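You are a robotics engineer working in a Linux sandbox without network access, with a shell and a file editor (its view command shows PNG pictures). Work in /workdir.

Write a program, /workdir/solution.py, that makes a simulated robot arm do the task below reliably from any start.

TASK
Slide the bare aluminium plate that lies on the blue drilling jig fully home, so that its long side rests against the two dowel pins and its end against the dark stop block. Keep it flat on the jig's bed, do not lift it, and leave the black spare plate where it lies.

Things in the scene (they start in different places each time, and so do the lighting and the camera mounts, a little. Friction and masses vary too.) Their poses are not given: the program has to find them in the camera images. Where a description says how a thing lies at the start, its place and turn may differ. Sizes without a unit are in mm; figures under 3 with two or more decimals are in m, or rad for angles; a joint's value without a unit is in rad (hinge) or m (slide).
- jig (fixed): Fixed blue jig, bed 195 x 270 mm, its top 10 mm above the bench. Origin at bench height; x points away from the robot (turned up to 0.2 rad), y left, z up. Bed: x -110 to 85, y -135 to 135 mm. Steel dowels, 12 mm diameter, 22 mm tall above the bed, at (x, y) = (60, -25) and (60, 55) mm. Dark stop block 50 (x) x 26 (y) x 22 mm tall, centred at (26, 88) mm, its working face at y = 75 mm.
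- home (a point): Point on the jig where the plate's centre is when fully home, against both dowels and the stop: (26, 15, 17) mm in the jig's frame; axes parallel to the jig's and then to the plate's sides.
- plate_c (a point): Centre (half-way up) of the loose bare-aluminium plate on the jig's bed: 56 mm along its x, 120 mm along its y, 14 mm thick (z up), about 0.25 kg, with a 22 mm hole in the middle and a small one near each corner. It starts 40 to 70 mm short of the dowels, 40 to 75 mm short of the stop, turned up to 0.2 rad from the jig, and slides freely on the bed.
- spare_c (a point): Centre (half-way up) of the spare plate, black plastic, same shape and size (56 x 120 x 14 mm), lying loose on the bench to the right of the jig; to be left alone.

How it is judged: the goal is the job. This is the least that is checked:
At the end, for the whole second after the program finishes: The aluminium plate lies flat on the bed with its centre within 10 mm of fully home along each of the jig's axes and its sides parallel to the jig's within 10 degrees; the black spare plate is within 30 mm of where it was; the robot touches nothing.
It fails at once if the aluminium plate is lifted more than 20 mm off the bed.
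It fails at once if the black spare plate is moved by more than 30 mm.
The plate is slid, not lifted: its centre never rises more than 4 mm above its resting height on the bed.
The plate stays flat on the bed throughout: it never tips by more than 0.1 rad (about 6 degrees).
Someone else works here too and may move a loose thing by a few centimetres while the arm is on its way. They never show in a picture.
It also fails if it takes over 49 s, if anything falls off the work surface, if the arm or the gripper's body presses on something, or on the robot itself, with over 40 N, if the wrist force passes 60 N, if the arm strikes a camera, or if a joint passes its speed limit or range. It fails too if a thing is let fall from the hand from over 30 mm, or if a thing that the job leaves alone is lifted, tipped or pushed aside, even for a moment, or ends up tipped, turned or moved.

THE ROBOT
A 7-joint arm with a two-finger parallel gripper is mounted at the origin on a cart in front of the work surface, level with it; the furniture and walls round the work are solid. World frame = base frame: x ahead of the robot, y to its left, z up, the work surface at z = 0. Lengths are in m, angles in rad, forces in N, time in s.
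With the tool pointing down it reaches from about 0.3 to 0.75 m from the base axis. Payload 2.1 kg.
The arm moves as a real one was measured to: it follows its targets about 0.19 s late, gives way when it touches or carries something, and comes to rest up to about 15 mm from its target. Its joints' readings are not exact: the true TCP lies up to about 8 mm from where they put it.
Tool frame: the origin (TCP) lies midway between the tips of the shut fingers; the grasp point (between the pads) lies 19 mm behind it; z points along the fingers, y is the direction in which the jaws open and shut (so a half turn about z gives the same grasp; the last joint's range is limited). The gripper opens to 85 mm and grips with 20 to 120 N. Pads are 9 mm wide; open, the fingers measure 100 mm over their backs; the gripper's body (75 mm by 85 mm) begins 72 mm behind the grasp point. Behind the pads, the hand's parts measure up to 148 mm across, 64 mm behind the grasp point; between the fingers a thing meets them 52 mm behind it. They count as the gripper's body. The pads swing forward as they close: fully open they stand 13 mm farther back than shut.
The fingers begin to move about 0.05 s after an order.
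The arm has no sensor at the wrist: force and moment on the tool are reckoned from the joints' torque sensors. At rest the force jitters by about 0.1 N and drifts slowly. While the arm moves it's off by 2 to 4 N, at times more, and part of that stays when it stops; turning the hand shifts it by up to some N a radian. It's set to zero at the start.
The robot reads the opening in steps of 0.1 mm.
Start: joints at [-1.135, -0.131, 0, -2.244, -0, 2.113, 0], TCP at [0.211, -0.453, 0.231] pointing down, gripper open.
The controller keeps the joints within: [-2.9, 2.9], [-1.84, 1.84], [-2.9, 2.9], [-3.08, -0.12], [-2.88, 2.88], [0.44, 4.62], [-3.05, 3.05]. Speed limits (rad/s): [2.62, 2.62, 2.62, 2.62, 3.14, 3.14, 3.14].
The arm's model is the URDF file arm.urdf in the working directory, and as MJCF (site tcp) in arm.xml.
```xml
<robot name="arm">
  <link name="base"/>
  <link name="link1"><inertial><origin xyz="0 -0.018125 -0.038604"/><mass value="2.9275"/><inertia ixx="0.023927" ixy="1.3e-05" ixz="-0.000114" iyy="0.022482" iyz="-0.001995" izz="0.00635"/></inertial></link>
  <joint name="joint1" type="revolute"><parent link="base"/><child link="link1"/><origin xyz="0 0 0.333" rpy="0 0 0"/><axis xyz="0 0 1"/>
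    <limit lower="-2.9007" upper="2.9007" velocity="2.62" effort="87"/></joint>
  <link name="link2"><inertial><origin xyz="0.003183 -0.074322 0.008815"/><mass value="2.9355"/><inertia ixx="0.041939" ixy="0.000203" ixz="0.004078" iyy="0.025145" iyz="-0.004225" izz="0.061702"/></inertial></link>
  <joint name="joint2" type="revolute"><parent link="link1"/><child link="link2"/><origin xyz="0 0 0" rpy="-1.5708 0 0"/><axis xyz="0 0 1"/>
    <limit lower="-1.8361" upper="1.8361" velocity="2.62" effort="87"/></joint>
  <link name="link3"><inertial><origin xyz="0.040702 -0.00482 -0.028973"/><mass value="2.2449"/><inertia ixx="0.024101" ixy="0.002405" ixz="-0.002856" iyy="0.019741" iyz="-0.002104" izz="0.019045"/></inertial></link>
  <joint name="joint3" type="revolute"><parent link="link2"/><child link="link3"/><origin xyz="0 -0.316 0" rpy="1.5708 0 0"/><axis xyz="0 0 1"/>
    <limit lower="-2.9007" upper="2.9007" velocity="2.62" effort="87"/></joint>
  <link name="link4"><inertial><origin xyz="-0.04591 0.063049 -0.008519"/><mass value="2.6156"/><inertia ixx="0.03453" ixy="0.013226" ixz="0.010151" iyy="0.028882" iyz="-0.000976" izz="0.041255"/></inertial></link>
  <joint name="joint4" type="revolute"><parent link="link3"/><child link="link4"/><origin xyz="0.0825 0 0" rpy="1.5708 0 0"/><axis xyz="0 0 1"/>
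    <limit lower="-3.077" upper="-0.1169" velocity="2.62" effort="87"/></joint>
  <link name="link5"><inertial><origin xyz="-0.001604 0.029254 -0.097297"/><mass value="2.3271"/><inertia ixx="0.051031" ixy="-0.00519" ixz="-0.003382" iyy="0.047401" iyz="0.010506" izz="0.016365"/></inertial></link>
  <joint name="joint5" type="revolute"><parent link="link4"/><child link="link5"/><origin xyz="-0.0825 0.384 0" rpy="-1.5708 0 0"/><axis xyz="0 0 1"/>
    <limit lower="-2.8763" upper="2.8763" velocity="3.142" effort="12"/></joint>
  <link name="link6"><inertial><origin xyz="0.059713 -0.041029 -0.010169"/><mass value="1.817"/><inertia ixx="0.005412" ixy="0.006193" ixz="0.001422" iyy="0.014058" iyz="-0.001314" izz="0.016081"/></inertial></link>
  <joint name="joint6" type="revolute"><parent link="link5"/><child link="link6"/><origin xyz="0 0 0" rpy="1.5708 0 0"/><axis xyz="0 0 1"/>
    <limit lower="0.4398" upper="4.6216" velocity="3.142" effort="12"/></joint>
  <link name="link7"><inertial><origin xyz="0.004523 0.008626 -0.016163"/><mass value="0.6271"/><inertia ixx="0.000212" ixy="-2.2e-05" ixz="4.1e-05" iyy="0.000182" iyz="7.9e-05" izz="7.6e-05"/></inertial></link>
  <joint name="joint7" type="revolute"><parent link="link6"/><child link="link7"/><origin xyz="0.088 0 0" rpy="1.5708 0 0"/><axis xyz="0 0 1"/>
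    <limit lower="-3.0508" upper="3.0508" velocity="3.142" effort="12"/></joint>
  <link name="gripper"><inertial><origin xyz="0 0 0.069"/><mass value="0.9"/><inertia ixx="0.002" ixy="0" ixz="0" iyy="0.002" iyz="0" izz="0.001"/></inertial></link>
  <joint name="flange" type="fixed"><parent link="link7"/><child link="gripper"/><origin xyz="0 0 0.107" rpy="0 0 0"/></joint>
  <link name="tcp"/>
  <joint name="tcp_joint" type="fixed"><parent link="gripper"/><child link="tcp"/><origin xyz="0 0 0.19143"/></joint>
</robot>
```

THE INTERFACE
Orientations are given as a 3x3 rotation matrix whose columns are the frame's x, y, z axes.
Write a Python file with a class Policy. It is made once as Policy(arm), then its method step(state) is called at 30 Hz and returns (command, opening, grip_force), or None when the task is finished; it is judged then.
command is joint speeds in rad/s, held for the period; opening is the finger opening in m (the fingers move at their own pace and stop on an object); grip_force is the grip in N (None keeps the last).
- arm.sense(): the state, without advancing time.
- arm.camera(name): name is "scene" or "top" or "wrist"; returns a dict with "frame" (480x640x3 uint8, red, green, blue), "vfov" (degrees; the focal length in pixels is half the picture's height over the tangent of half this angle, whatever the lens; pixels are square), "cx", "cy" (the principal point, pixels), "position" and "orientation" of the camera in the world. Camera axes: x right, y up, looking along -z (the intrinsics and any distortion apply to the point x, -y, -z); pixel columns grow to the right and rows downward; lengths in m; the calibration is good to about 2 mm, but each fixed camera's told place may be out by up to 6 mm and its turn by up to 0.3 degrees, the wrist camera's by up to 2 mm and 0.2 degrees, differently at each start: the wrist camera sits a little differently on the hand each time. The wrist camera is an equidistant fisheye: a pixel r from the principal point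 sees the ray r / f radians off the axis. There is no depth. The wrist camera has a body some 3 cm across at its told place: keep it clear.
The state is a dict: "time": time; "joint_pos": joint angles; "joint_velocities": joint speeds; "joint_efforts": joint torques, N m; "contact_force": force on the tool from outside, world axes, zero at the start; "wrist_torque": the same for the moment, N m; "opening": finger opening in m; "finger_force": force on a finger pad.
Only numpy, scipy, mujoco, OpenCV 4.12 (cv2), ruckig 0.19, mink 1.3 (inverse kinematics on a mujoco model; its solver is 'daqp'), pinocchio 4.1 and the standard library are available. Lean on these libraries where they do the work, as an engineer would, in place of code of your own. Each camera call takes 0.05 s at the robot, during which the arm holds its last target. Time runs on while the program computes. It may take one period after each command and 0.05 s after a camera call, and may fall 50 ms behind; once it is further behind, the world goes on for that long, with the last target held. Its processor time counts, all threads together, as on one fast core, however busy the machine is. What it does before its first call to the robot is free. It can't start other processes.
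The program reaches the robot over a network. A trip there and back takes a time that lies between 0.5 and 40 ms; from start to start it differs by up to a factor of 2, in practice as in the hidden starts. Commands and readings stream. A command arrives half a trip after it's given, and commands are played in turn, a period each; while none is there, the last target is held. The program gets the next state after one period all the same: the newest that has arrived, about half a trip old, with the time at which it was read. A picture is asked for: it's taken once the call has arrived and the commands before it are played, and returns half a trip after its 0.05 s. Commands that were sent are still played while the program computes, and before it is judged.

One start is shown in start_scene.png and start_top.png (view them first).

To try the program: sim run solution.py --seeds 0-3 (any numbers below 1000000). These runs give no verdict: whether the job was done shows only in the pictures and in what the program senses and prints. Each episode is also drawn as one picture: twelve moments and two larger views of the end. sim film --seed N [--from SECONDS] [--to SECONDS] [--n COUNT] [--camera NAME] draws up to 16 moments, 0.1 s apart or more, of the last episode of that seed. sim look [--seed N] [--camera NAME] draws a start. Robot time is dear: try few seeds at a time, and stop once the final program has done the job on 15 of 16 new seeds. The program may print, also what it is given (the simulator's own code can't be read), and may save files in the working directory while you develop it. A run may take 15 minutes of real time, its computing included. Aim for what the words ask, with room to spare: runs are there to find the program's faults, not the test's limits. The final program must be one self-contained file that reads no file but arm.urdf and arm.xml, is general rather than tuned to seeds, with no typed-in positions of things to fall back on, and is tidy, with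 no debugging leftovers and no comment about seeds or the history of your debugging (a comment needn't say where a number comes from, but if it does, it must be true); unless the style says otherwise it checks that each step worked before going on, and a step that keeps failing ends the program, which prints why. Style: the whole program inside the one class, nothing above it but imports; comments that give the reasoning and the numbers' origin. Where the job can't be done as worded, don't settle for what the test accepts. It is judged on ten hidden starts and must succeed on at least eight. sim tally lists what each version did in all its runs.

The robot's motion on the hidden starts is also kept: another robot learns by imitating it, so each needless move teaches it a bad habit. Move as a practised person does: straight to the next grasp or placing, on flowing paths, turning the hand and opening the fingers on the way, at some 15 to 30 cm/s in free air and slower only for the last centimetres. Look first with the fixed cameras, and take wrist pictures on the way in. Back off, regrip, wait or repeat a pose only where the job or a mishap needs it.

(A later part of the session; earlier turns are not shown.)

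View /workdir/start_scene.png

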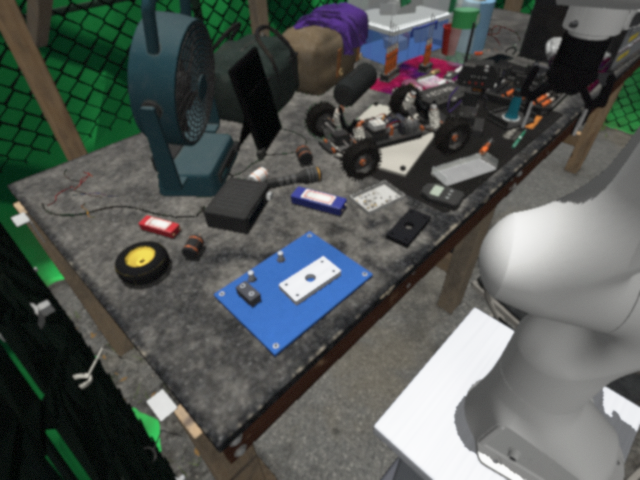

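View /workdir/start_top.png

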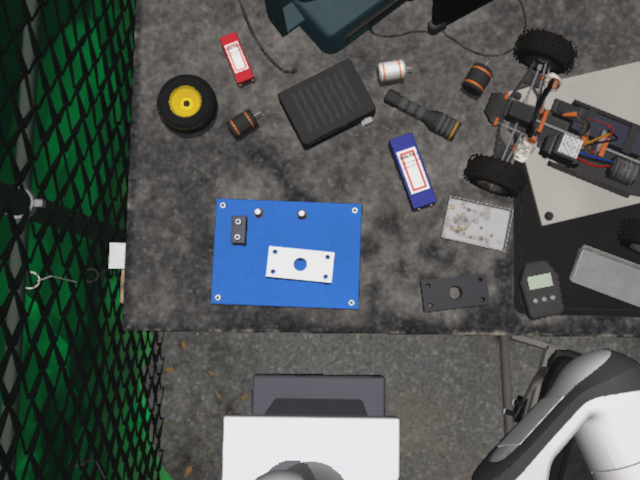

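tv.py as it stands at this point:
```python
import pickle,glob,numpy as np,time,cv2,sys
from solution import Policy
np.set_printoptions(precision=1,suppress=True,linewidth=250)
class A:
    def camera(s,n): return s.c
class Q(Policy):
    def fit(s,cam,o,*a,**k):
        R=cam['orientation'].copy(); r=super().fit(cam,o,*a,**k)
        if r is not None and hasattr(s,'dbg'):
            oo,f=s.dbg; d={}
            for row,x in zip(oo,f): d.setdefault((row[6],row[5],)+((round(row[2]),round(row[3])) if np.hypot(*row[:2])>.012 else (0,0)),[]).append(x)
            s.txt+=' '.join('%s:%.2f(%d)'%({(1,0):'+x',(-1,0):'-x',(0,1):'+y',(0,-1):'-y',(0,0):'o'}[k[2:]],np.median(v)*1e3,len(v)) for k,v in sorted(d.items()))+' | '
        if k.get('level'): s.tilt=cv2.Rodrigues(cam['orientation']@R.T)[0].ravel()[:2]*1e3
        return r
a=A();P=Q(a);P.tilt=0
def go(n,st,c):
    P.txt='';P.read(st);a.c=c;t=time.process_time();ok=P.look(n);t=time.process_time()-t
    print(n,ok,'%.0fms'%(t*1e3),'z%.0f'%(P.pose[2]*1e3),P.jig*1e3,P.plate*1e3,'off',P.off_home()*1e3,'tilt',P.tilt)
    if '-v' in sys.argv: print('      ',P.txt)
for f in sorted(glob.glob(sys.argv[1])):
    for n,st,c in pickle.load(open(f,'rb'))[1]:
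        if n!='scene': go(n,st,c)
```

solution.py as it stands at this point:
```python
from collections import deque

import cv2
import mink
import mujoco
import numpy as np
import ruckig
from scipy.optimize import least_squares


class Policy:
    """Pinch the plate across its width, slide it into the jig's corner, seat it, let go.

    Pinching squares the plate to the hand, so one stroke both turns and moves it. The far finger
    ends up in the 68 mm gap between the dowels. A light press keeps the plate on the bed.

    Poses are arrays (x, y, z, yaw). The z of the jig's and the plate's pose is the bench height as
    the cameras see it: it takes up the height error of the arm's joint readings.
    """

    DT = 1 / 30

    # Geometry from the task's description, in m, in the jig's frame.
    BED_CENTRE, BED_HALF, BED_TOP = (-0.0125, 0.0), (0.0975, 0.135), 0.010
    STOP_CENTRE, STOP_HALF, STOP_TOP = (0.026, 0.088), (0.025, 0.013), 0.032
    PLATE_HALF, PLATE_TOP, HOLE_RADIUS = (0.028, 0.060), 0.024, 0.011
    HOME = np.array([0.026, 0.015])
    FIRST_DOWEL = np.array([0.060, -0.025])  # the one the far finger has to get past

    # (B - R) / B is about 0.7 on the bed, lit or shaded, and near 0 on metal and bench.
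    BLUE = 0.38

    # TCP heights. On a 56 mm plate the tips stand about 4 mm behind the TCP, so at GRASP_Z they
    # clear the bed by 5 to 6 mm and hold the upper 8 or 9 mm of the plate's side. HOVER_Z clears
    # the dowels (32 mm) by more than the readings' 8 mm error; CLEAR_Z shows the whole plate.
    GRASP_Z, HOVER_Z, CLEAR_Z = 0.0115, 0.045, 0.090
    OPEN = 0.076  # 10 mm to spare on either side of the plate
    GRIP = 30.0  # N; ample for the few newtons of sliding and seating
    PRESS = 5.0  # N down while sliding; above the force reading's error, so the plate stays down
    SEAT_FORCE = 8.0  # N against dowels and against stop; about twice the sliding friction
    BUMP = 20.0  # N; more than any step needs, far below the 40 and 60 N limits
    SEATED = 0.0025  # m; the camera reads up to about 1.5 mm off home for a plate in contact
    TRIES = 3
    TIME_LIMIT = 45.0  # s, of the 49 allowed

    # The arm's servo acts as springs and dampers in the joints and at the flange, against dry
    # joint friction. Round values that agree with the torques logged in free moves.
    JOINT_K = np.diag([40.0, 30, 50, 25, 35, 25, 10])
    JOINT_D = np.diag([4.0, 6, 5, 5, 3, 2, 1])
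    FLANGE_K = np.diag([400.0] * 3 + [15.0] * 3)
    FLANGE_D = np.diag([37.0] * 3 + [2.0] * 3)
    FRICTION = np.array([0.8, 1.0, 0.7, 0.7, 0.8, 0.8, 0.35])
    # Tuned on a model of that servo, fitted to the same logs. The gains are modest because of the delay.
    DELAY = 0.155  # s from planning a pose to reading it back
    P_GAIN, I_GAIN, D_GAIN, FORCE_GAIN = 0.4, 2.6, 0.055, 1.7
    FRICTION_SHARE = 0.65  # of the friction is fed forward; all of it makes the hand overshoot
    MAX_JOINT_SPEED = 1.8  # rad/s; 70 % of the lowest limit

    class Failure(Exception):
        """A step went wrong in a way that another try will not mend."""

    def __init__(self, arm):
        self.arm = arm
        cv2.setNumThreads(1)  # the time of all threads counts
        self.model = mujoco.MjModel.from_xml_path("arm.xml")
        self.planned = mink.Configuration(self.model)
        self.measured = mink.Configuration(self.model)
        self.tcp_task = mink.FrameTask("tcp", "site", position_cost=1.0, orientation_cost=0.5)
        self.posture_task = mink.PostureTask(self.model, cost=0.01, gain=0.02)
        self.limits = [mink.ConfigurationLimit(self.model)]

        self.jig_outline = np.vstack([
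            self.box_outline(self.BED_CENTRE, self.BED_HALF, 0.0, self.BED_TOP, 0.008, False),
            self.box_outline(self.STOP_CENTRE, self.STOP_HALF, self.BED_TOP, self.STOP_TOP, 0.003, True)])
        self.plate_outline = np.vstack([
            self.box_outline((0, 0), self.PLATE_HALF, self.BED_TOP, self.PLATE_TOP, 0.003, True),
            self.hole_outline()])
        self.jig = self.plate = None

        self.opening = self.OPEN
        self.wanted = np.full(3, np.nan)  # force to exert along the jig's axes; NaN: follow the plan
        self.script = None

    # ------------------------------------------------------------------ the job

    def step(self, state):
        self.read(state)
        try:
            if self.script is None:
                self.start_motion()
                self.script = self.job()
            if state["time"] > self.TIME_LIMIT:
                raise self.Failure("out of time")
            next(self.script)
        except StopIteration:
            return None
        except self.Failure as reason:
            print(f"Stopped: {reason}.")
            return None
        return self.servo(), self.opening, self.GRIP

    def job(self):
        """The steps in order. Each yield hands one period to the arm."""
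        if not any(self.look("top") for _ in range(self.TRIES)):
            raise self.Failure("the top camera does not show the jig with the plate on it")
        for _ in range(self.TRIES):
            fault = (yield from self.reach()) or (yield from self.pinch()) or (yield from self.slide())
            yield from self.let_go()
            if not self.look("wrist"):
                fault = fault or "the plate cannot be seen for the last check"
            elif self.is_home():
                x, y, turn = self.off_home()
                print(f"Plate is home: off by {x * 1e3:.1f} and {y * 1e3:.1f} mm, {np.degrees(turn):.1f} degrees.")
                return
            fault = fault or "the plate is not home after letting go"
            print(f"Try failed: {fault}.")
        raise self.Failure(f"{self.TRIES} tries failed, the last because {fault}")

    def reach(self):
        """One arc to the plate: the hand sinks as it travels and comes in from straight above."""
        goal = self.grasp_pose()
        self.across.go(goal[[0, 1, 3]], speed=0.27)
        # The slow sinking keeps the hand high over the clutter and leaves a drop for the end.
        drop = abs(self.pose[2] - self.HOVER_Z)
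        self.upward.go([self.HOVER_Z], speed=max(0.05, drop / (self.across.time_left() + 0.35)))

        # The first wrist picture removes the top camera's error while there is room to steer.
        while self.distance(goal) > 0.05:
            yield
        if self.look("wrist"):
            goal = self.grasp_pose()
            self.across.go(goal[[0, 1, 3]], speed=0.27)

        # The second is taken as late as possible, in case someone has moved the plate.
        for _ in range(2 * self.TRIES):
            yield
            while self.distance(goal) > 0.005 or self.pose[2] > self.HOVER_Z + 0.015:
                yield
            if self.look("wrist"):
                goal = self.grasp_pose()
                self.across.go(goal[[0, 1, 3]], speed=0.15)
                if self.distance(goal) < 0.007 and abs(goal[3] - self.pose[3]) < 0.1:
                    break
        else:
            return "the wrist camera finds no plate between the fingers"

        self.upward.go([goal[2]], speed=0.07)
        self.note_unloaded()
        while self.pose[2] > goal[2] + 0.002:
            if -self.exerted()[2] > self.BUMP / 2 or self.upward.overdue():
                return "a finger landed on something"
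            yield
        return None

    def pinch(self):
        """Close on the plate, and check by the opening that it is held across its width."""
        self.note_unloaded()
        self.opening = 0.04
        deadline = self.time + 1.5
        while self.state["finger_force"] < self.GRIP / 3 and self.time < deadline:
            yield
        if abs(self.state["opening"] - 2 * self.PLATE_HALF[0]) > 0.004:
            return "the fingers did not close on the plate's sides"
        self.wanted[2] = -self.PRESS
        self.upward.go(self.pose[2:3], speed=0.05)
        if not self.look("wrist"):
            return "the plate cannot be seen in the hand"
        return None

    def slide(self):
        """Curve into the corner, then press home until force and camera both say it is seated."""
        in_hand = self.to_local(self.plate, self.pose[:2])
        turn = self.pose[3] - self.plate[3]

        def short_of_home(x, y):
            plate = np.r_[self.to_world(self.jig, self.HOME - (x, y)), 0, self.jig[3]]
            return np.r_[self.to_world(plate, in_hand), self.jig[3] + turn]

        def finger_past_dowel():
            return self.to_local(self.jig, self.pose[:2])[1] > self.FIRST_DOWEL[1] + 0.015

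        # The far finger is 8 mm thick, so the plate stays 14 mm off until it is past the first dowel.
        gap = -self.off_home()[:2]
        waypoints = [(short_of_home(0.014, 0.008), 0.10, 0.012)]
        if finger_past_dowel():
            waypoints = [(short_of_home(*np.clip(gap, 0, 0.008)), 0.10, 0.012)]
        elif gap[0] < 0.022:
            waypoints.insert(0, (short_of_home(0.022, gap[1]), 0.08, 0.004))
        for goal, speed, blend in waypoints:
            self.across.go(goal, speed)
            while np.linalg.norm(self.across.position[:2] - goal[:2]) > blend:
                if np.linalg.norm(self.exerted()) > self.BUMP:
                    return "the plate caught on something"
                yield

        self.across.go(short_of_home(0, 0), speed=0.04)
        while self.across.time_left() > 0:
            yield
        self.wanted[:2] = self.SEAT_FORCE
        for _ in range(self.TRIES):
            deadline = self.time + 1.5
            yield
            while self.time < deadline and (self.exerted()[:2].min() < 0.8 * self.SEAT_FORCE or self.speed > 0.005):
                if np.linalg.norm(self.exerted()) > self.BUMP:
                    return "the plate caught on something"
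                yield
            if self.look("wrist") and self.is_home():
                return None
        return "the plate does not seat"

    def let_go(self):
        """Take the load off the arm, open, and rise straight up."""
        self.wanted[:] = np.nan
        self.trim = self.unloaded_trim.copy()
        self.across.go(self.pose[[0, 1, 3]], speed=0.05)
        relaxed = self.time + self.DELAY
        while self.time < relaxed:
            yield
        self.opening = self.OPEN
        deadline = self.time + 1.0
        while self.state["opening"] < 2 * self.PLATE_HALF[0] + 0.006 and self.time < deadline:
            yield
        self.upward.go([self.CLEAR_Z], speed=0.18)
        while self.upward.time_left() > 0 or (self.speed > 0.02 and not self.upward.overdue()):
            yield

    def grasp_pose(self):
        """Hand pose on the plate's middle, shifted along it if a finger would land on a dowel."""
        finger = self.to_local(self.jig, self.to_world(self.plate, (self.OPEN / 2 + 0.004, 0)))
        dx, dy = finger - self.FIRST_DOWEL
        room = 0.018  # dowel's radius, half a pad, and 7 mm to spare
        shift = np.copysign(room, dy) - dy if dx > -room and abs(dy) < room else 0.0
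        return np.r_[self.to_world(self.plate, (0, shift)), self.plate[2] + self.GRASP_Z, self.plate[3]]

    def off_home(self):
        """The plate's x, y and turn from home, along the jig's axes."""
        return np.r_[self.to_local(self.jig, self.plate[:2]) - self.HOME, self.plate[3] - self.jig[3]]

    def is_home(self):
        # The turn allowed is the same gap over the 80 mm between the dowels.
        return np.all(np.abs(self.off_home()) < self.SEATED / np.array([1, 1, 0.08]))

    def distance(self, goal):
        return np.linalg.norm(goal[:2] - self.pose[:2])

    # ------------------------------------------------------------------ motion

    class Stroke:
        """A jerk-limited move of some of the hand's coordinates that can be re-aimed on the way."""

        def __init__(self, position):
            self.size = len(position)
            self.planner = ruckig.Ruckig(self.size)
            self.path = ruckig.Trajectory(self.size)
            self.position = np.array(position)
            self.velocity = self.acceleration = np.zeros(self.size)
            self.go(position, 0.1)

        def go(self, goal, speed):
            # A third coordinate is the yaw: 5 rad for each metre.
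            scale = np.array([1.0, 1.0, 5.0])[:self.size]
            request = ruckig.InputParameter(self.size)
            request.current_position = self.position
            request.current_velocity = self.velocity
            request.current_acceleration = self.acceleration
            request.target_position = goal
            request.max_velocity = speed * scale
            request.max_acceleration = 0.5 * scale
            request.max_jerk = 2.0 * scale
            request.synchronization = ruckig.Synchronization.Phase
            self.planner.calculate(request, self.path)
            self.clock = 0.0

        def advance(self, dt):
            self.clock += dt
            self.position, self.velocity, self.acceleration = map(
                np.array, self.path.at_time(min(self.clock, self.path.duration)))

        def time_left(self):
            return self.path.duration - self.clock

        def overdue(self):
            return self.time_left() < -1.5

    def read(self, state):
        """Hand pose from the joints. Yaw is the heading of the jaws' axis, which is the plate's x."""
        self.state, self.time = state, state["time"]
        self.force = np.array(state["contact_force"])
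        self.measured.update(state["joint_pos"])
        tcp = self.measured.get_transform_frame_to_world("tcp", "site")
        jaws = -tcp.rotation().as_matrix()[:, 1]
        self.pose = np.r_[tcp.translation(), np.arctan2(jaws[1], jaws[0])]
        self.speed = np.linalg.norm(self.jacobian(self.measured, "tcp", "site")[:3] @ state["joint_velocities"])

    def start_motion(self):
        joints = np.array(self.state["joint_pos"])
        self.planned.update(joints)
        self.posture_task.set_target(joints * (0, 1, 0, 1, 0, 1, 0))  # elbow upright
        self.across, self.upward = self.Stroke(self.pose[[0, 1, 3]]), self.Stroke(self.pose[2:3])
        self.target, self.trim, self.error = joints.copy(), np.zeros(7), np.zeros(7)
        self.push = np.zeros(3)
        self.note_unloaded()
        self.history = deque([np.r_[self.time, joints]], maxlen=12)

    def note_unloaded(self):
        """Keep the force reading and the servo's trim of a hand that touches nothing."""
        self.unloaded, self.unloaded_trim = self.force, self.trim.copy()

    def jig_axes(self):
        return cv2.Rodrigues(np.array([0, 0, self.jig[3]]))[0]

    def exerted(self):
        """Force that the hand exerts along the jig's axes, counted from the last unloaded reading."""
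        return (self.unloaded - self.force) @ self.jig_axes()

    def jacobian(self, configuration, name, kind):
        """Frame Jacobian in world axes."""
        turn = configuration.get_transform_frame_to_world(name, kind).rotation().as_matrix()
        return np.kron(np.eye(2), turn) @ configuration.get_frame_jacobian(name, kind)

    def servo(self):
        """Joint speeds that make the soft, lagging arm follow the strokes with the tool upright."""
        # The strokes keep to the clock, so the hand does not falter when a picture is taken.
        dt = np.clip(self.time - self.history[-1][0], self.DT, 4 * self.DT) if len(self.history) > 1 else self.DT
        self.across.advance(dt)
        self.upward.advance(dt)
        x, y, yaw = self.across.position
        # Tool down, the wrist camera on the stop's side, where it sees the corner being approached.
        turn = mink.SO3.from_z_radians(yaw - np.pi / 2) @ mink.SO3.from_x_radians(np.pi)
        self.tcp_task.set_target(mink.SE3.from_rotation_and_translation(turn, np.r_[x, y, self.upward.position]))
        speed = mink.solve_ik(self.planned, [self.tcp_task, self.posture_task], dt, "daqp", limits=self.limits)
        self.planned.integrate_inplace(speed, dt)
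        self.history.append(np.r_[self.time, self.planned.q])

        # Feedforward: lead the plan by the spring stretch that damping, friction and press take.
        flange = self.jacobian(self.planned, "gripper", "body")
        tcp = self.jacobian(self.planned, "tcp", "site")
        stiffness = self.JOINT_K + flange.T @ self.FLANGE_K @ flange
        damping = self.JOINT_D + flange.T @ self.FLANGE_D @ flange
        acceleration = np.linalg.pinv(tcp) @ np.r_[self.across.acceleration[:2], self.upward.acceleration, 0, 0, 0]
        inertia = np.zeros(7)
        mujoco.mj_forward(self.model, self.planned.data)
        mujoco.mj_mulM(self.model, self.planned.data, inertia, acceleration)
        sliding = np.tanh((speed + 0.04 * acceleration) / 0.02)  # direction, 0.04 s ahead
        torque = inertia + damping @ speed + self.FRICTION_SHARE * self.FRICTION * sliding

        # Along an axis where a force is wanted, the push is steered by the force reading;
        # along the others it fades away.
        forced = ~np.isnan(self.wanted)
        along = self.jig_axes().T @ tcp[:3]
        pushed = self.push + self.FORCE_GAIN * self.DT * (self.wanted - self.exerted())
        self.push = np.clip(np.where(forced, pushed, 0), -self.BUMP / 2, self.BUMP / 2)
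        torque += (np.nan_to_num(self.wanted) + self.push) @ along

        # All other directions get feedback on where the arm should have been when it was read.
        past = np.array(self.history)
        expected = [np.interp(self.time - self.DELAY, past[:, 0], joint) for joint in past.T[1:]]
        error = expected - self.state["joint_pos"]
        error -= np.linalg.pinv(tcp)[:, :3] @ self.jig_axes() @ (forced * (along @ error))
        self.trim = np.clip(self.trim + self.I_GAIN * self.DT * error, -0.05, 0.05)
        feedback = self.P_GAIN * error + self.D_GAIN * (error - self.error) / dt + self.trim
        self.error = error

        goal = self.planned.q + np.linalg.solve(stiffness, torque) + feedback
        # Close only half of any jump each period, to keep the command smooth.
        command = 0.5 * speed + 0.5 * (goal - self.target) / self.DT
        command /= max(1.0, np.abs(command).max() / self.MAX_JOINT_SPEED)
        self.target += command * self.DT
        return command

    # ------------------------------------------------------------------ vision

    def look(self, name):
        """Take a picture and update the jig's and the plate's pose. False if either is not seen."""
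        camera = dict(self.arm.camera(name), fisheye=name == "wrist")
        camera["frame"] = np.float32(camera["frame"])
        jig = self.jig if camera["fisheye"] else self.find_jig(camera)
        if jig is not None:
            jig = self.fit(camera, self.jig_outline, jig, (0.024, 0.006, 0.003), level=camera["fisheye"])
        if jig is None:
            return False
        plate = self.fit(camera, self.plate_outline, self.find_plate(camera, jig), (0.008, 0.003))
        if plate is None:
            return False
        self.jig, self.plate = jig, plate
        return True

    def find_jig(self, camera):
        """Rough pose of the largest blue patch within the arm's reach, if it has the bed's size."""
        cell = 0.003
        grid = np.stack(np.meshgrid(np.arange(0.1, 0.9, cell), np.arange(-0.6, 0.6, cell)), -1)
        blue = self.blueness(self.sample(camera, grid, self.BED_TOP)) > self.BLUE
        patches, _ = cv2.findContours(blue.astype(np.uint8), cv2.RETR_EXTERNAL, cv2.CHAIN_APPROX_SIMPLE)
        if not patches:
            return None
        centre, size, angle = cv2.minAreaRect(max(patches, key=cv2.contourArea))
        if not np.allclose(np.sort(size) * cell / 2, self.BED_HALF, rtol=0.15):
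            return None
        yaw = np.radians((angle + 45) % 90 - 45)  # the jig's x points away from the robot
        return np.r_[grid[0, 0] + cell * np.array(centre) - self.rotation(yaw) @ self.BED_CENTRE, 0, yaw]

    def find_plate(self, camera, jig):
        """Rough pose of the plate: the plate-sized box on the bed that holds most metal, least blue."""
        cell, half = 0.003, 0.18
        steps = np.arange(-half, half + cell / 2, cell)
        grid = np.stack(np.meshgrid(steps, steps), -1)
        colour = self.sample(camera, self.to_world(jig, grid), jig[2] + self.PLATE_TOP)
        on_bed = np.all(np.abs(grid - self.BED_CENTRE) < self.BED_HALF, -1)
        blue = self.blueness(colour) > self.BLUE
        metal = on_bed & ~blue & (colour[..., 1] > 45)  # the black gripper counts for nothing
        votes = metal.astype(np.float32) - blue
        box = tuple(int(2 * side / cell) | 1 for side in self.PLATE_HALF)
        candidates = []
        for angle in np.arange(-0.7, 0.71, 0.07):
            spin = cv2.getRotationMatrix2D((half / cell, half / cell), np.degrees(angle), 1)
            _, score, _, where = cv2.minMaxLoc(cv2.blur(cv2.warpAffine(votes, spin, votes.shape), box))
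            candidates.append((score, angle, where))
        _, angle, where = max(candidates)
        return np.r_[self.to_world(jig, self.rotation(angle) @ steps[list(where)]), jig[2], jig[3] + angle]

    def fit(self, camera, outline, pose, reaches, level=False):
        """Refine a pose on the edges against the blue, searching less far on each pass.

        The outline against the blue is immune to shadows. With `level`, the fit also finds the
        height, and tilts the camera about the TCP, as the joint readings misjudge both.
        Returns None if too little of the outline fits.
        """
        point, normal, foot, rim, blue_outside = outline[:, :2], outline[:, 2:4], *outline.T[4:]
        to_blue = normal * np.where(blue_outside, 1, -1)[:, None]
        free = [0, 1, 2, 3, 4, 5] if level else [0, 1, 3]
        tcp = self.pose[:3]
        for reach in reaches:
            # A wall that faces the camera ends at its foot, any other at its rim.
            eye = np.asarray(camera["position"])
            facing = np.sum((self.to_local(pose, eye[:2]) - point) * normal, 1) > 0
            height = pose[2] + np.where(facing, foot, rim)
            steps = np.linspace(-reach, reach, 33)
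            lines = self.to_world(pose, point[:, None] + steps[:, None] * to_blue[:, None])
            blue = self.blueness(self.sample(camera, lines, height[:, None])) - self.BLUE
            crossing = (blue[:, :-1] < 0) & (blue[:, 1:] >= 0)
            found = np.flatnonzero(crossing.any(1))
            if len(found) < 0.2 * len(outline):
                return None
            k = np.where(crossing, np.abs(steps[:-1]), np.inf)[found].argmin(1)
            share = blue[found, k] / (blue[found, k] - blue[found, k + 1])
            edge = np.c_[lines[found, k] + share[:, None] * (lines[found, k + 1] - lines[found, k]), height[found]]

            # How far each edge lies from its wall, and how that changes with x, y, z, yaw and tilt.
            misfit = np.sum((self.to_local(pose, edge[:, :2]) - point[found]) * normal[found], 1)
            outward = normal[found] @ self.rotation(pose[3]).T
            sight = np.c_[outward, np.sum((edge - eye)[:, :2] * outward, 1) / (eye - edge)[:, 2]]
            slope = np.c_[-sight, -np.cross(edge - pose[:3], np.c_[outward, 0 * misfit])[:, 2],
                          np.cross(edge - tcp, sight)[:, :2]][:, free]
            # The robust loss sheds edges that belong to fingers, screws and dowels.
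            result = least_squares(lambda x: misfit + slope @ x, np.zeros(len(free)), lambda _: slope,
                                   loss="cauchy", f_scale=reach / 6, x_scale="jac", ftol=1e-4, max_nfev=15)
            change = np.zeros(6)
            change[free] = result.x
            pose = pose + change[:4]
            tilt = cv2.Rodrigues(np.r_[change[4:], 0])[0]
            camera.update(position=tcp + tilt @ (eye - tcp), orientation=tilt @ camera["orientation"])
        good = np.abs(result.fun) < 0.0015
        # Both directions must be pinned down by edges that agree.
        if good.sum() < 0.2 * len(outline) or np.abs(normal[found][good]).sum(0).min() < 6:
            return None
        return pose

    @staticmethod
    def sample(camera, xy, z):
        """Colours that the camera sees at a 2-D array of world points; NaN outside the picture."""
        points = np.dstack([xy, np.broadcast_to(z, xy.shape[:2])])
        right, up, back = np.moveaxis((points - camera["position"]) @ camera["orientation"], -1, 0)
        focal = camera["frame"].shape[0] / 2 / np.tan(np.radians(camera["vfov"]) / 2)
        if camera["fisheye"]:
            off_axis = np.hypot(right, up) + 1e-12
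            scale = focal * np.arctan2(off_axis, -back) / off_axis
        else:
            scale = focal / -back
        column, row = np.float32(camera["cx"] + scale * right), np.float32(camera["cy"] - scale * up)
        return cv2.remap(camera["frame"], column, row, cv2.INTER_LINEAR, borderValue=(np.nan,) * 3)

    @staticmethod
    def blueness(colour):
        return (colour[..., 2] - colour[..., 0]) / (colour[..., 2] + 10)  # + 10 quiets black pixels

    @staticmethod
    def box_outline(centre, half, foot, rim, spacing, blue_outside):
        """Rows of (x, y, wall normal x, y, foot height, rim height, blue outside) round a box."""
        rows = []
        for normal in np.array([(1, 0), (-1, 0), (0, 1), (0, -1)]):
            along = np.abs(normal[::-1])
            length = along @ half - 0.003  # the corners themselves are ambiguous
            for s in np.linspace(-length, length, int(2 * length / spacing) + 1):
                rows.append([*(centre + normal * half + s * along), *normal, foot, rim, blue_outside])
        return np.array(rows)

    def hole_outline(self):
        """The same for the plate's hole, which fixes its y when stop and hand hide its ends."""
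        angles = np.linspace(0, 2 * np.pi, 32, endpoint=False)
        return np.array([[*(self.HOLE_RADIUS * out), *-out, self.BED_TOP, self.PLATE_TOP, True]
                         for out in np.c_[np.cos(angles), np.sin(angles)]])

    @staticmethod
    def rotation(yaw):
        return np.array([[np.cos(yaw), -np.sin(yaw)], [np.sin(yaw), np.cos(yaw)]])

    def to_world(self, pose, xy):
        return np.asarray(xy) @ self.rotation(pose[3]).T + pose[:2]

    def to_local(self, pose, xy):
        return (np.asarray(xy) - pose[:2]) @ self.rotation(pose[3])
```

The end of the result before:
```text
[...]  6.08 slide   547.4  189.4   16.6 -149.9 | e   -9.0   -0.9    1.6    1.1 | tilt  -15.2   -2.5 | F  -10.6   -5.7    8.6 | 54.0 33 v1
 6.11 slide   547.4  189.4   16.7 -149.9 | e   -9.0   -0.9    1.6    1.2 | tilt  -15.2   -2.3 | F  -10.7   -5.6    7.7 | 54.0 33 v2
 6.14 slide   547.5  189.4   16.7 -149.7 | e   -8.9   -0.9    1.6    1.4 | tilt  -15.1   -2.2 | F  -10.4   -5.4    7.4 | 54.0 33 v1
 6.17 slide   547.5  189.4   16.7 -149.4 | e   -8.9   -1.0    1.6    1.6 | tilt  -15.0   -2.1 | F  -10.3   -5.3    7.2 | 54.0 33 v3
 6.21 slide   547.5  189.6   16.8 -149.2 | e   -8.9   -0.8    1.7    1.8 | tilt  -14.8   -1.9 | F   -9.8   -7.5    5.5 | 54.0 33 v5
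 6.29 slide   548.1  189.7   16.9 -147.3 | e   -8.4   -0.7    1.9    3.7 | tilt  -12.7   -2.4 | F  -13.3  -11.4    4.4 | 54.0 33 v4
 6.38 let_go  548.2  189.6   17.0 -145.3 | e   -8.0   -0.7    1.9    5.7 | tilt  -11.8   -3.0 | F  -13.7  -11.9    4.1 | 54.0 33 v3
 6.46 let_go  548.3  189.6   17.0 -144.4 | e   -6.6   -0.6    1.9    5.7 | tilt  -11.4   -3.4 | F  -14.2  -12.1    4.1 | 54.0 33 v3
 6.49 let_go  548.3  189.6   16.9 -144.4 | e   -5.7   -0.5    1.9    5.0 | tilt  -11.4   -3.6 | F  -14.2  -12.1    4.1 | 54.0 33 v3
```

```bash
cd /workdir; python - <<'E'
s=open('solution.py').read()
def rep(a,b):
    global s
    assert s.count(a)==1,a
    s=s.replace(a,b)
def between(a,b,new):
    global s
    i=s.index(a); j=s.index(b,i); s=s[:i]+new+s[j:]
between('    def slide(self)','    def let_go','''    def slide(self):
        """One stroke that squares the plate and lays its long side on the dowels, just short of the stop."""
        in_hand = self.to_local(self.plate, self.pose[:2])
        turn = self.pose[3] - self.plate[3]

        def short_of_home(gap):
            plate = np.r_[self.to_world(self.jig, self.HOME - gap), 0, self.jig[3]]
            return np.r_[self.to_world(plate, in_hand), self.jig[3] + turn]

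        # Gaps to dowels and stop. The far finger, 8 mm thick, is past the first dowel at `past`.
        start, end = -self.off_home()[:2], np.array([0.0, 0.007])
        past = np.array([0.011, self.HOME[1] + in_hand[1] - self.FIRST_DOWEL[1] - 0.013])
        route = [end]
        if start[1] > past[1] and np.interp(past[1], (end[1], start[1]), (0, start[0])) < past[0]:
            # The plate lies so near the dowels that a straight line would catch the finger.
            route = [(max(start[0], 0.02), start[1]), (0.016, past[1]), end]
        for gap in route:
            self.across.go(short_of_home(gap), speed=0.09)
            while self.across.time_left() > 0.2:
                if np.linalg.norm(self.exerted()) > self.BUMP:
                    return "the plate caught on something"
                yield
        # Keep it on the dowels and run along them, aiming 1 mm into the stop.
        self.wanted[0] = self.LIGHT
        self.across.go(short_of_home((0.0, -0.001)), speed=0.03)
        while self.across.time_left() > 0:
            yield
        return None

    def seat(self):
        """Press home, and check by force and by picture.

        With friction near 0.7, equal pushes wedge the plate on whichever face it meets first,
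        so it is pushed firmly one way and lightly the other. A gap that remains swaps the two.
        """
        firm = 1
        for _ in range(2 * self.TRIES):
            self.wanted[firm], self.wanted[1 - firm] = self.FIRM, self.LIGHT
            earliest, latest = self.time + 1.5 * self.DELAY, self.time + 1.0
            while self.time < earliest or (
                    self.time < latest and (self.exerted()[firm] < 0.8 * self.FIRM or self.speed > 0.005)):
                if np.linalg.norm(self.exerted()) > 1.5 * self.BUMP:
                    return "the seating force ran too high"
                yield
            if self.look("wrist") and self.is_home():
                return None
            firm = int(np.argmin(self.off_home()[:2]))
        return "the plate does not seat"

''')
rep('''            fault = (yield from self.reach()) or (yield from self.pinch()) or (yield from self.slide())
''','''            for action in (self.reach, self.pinch, self.slide, self.seat):
                fault = yield from action()
                if fault:
                    break
''')
between("    PRESS = ","    BUMP =","""    PRESS = 4.0  # N down while sliding; above the force reading's error, so the plate stays down
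    DRAG = 4.5  # N; the plate's sliding friction under that press, from the force readings
    LIGHT, FIRM = 5.0, 14.0  # N of seating; FIRM beats DRAG plus the friction that LIGHT causes
""")
rep("GRASP_Z, HOVER_Z, CLEAR_Z = 0.0115,","GRASP_Z, HOVER_Z, CLEAR_Z = 0.010,")
rep('''        torque += (np.nan_to_num(self.wanted) + self.push) @ along
''','''        drag = np.zeros(3)
        if forced[2]:
            travel = along @ (speed + 0.04 * acceleration)
            drag = self.DRAG * travel / np.hypot(np.linalg.norm(travel), 0.005)
        torque += np.where(forced, self.wanted + self.push, drag) @ along
''')
rep("self.BED_HALF, 0.0, self.BED_TOP, 0.008","self.BED_HALF, 0.0, self.BED_RIM, 0.008")
rep("    # (B - R)","""    BED_RIM = 0.0085  # height at which the bed's outline agrees with the plate's size in pictures

    # (B - R)""")
between('        jig = self.jig if camera','        if jig is None:\n            return False','''        if not camera["fisheye"]:
            jig = self.find_jig(camera)
            jig = None if jig is None else self.fit(camera, self.jig_outline, jig, (0.008, 0.004))
        else:
            # The top camera and the joint readings may disagree by 20 mm; wrist pictures by a few.
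            jig = self.jig if self.seen_close else self.fit(camera, self.jig_outline, self.jig, (0.024, 0.012))
            jig = None if jig is None else self.fit(camera, self.jig_outline, jig, (0.007, 0.003), level=True)
''')
rep("        self.jig, self.plate = jig, plate\n","        self.jig, self.plate, self.seen_close = jig, plate, camera[\"fisheye\"]\n")
rep("        self.jig = self.plate = None\n","        self.jig = self.plate = None\n        self.seen_close = False\n")
rep("f_scale=reach / 6","f_scale=reach / 8")
rep("good = np.abs(result.fun) < 0.0015","good = np.abs(result.fun) < max(0.0015, reach / 4)")
open('solution.py','w').write(s)
E
python tv.py 'data/[qr]*' | cut -c1-170;  python tv.py "$(ls data/r*|sed -n 2p)" -v
```

```text
top True 56ms z232 [490.4  45.    0.  180.2] [464.7  -6.1   0.  154.2] off [-60.4 -60.6 -25.9] tilt 0
wrist True 46ms z127 [493.1  35.3   3.7 203.5] [468.  -15.6   3.7 166.3] off [-60.8 -59.7 -37.2] tilt [12.2  8.9]
wrist True 31ms z126 [493.2  35.3   3.7 203.5] [468.1 -15.6   3.7 167.7] off [-60.8 -59.7 -35.8] tilt [12.2  8.3]
wrist True 29ms z52 [494.8  36.1   4.3 205.6] [469.3 -15.    4.3 168. ] off [-61.4 -59.8 -37.6] tilt [12.2  1.2]
wrist True 37ms z66 [495.8  34.8   4.  205.1] [470.7 -16.4   4.  168.6] off [-61.  -60.1 -36.5] tilt [13.4  9.7]
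wrist True 39ms z122 [496.3  34.    3.3 203.6] [470.9 -17.4   3.3 165.2] off [-61.2 -60.2 -38.3] tilt [14.6  7. ]
top True 41ms z232 [ 467.8   46.3    0.  -197.2] [ 443.3   22.4    0.  -106. ] off [-45.3 -43.2  91.2] tilt [14.6  7. ]
wrist True 28ms z122 [ 464.2   43.4    3.9 -169.3] [440.3  19.    3.9 -77.4] off [-45.4 -43.1  91.9] tilt [13.3  9.7]
wrist True 21ms z121 [ 464.7   43.6    4.  -168.9] [440.6  19.2   4.  -78. ] off [-45.6 -43.2  90.9] tilt [14.   7.3]
wrist True 22ms z52 [ 466.2   44.     4.3 -167.4] [441.7  19.6   4.3 -76.5] off [-46.1 -43.1  90.9] tilt [8.7 3.8]
wrist True 32ms z66 [ 467.7   42.7    4.1 -168.2] [443.5  18.3   4.1 -73. ] off [-45.7 -43.1  95.2] tilt [10.6  7.7]
wrist True 27ms z120 [ 467.8   41.8    3.9 -169.4] [443.4  17.7   3.9 -80.8] off [-46.  -42.9  88.6] tilt [12.6  7.7]
top True 42ms z232 [ 467.8   46.3    0.  -197.2] [ 443.3   22.4    0.  -106. ] off [-45.3 -43.2  91.2] tilt [12.6  7.7]
wrist True 27ms z111 [ 462.3   43.4    3.3 -168.9] [438.8  19.1   3.3 -75.9] off [-45.  -42.9  92.9] tilt [12.8 20.8]
wrist True 21ms z59 [ 465.5   44.6    4.4 -167.3] [441.4  20.1   4.4 -75.9] off [-45.7 -43.2  91.4] tilt [10.3 10.2]
wrist True 21ms z10 [ 466.3   45.7    4.8 -166.7] [442.4  21.1   4.8 -74.5] off [-45.5 -43.2  92.2] tilt [5.  4.1]
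wrist True 21ms z14 [ 467.4   44.4    4.8 -166.6] [ 494.3   53.7    4.8 -164.7] off [-1.  -1.4  1.9] tilt [2.2 5.3]
wrist True 26ms z14 [ 467.4   44.4    4.9 -166.8] [ 494.4   53.7    4.9 -164. ] off [-0.9 -1.4  2.8] tilt [2.5 5.9]
wrist True 21ms z14 [ 467.5   44.4    4.9 -166.7] [ 494.4   53.8    4.9 -163.7] off [-0.9 -1.3  2.9] tilt [2.5 5.7]
wrist True 24ms z99 [ 466.    43.4    5.2 -169.9] [ 494.1   53.6    5.2 -167.5] off [-0.  -0.2  2.4] tilt [ 6.8 15.5]
wrist True 22ms z99 [ 466.4   43.3    5.  -169.7] [ 494.3   53.4    5.  -167.5] off [-0.2 -0.4  2.2] tilt [ 5.5 11.7]
wrist True 23ms z56 [ 467.    43.8    4.6 -168.2] [ 494.7   53.6    4.6 -169.1] off [-0.4 -0.7 -0.9] tilt [4.3 5.7]
wrist True 23ms z10 [ 467.2   44.1    4.8 -167. ] [ 495.1   54.3    4.8 -167. ] off [-0.2 -0.3  0. ] tilt [2.7 5.5]
wrist True 22ms z11 [ 467.3   44.2    4.8 -167.2] [ 494.7   54.2    4.8 -165.7] off [-0.6 -0.6  1.4] tilt [2.9 5.4]
wrist True 24ms z11 [ 467.4   44.3    4.9 -167.1] [ 494.8   54.2    4.9 -165.4] off [-0.6 -0.6  1.6] tilt [2.9 5.5]
wrist True 20ms z11 [ 467.4   44.3    4.8 -166.9] [ 494.8   54.2    4.8 -165.5] off [-0.6 -0.6  1.4] tilt [2.4 5.2]
wrist True 18ms z89 [ 467.2   43.2    4.3 -168.8] [ 494.9   53.     4.3 -169.8] off [-0.3 -0.7 -1. ] tilt [2.1 4.5]
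wrist True 23ms z89 [ 467.1   43.2    4.4 -169. ] [ 494.9   53.     4.4 -169.3] off [-0.3 -0.7 -0.3] tilt [2.4 5.6]
wrist True 26ms z56 [ 467.1   43.6    4.6 -168.1] [ 494.9   53.6    4.6 -168.1] off [-0.3 -0.5  0. ] tilt [3.6 5.4]
wrist True 27ms z10 [ 466.9   44.1    4.7 -167. ] [ 494.7   54.4    4.7 -167.3] off [-0.3 -0.2 -0.3] tilt [3.3 4.6]
wrist True 36ms z11 [ 467.4   44.3    5.  -167. ] [ 495.1   54.5    5.  -166.2] off [-0.4 -0.4  0.7] tilt [3.4 5.5]
wrist True 30ms z11 [ 467.5   44.3    5.  -167. ] [ 495.1   54.4    5.  -166.5] off [-0.4 -0.4  0.5] tilt [3.3 5.6]
wrist True 26ms z11 [ 467.5   44.3    5.  -167. ] [ 495.2   54.5    5.  -166.4] off [-0.4 -0.4  0.6] tilt [3.3 5.6]
wrist True 26ms z99 [ 466.9   43.4    4.6 -169.4] [ 494.6   53.3    4.6 -168.6] off [-0.3 -0.5  0.8] tilt [5.3 7.3]
top True 44ms z232 [490.4  45.    0.  180.2] [464.7  -6.1   0.  154.2] off [-60.4 -60.6 -25.9] tilt [5.3 7.3]
wrist True 37ms z116 [491.4  34.6   2.9 204.9] [466.9 -15.6   2.9 168.9] off [-60.2 -59.2 -35.9] tilt [ 9.8 17.4]
wrist True 29ms z58 [493.4  35.4   4.  205.6] [468.6 -15.4   4.  167.5] off [-60.6 -59.6 -38.1] tilt [ 8.5 14.6]
wrist True 28ms z17 [492.5  37.1   3.9 206.1] [467.7 -14.9   3.9 167.2] off [-61.  -60.8 -38.9] tilt [ 4.8 29.6]
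wrist False 10ms z18 [492.5  37.1   3.9 206.1] [467.7 -14.9   3.9 167.2] off [-61.  -60.8 -38.9] tilt [0. 0.]
wrist False 11ms z18 [492.5  37.1   3.9 206.1] [467.7 -14.9   3.9 167.2] off [-61.  -60.8 -38.9] tilt [0. 0.]
wrist False 11ms z18 [492.5  37.1   3.9 206.1] [467.7 -14.9   3.9 167.2] off [-61.  -60.8 -38.9] tilt [0. 0.]
wrist False 8ms z87 [492.5  37.1   3.9 206.1] [467.7 -14.9   3.9 167.2] off [-61.  -60.8 -38.9] tilt [0. 0.]
top True 48ms z232 [ 530.7  181.5    0.  -164.2] [ 499.4  151.     0.  -322.4] off [ -51.9  -50.1 -158.3] tilt [0. 0.]
wrist True 36ms z101 [ 526.1  179.8    3.8 -141.7] [ 495.5  148.3    3.8 -321.1] off [ -51.8  -50.5 -179.4] tilt [14.3 20.6]
wrist True 28ms z60 [ 527.6  178.4    3.7 -140.7] [ 496.8  147.9    3.7 -318.6] off [ -52.3  -49.5 -177.9] tilt [ 4.4 13.3]
wrist True 28ms z15 [ 527.1  179.9    4.3 -139.3] [ 495.8  149.4    4.3 -316.8] off [ -52.8  -49.6 -177.4] tilt [ 4.8 25. ]
wrist False 11ms z17 [ 527.1  179.9    4.3 -139.3] [ 495.8  149.4    4.3 -316.8] off [ -52.8  -49.6 -177.4] tilt [0. 0.]
wrist False 12ms z17 [ 527.1  179.9    4.3 -139.3] [ 495.8  149.4    4.3 -316.8] off [ -52.8  -49.6 -177.4] tilt [0. 0.]
wrist False 10ms z17 [ 527.1  179.9    4.3 -139.3] [ 495.8  149.4    4.3 -316.8] off [ -52.8  -49.6 -177.4] tilt [0. 0.]
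wrist True 30ms z87 [ 528.7  176.9    4.3 -142. ] [ 548.2  188.3    4.3 -136.8] off [-8.3 -0.9  5.2] tilt [ 2.2 13.4]
wrist True 30ms z87 [ 528.7  176.8    4.4 -141.8] [ 548.2  188.3    4.4 -136.3] off [-8.3 -0.9  5.6] tilt [ 1.5 14.1]
wrist True 28ms z59 [ 528.4  177.2    4.2 -141.2] [ 548.   188.7    4.2 -135.8] off [-8.2 -0.8  5.4] tilt [ 1.8 12.9]
wrist True 28ms z47 [ 528.5  177.3    4.6 -140.7] [ 548.1  189.1    4.6 -135.9] off [-8.2 -0.6  4.8] tilt [ 3.  12.8]
wrist True 31ms z16 [ 528.6  177.6    4.6 -140. ] [ 547.3  189.5    4.6 -134.5] off [-9.2 -0.5  5.5] tilt [ 2.1 11.3]
wrist True 36ms z17 [ 529.   177.6    4.8 -140.3] [ 549.2  189.2    4.8 -136.3] off [-7.6 -0.8  4. ] tilt [ 1.7 12.4]
wrist True 41ms z17 [ 529.1  177.7    4.9 -140.6] [ 549.6  189.2    4.9 -133.2] off [-7.3 -0.8  7.4] tilt [ 2.  13.3]
wrist True 45ms z17 [ 529.2  177.7    4.8 -140.1] [ 549.9  189.1    4.8 -131.7] off [-7.1 -0.9  8.4] tilt [ 0.7 12.4]
wrist True 46ms z87 [ 528.7  176.7    4.3 -142. ] [ 550.8  187.6    4.3 -133.5] off [-5.7 -1.   8.5] tilt [ 1.9 12.5]
wrist True 48ms z87 [ 528.7  176.7    4.4 -142.1] [ 550.8  187.7    4.4 -132.8] off [-5.6 -1.   9.3] tilt [ 1.6 13.1]
wrist True 40ms z60 [ 528.6  177.1    4.3 -141.2] [ 550.8  188.1    4.3 -133.2] off [-5.6 -0.9  8.1] tilt [ 2.3 12.6]
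wrist True 27ms z16 [ 528.6  177.5    4.6 -140.1] [ 549.7  189.1    4.6 -132.5] off [-6.7 -0.6  7.5] tilt [ 2.9 11. ]
wrist True 34ms z17 [ 529.   177.7    4.8 -140.3] [ 550.6  189.2    4.8 -137.8] off [-6.2 -0.6  2.5] tilt [ 1.5 12.7]
wrist True 29ms z17 [ 529.1  177.7    4.9 -140.3] [ 550.7  189.2    4.9 -136.8] off [-6.2 -0.6  3.5] tilt [ 1.2 12.9]
wrist True 28ms z17 [ 529.1  177.8    4.8 -140.3] [ 550.8  189.2    4.8 -136. ] off [-6.1 -0.6  4.3] tilt [ 1.2 12.8]
wrist True 29ms z87 [ 528.6  176.6    4.3 -141.9] [ 550.5  187.9    4.3 -141.6] off [-5.9 -0.8  0.3] tilt [ 1.8 12.8]
top True 45ms z232 [490.4  45.    0.  180.2] [464.7  -6.1   0.  154.2] off [-60.4 -60.6 -25.9] tilt 0
       
wrist True 34ms z116 [491.4  34.6   2.9 204.9] [466.9 -15.6   2.9 168.9] off [-60.2 -59.2 -35.9] tilt [ 9.8 17.4]
       
wrist True 28ms z58 [493.4  35.4   4.  205.6] [468.6 -15.4   4.  167.5] off [-60.6 -59.6 -38.1] tilt [ 8.5 14.6]
       
wrist True 29ms z17 [492.5  37.1   3.9 206.1] [467.7 -14.9   3.9 167.2] off [-61.  -60.8 -38.9] tilt [ 4.8 29.6]
       
wrist False 10ms z18 [492.5  37.1   3.9 206.1] [467.7 -14.9   3.9 167.2] off [-61.  -60.8 -38.9] tilt [0. 0.]
       
wrist False 11ms z18 [492.5  37.1   3.9 206.1] [467.7 -14.9   3.9 167.2] off [-61.  -60.8 -38.9] tilt [0. 0.]
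       
wrist False 13ms z18 [492.5  37.1   3.9 206.1] [467.7 -14.9   3.9 167.2] off [-61.  -60.8 -38.9] tilt [0. 0.]
       
wrist False 9ms z87 [492.5  37.1   3.9 206.1] [467.7 -14.9   3.9 167.2] off [-61.  -60.8 -38.9] tilt [0. 0.]
```

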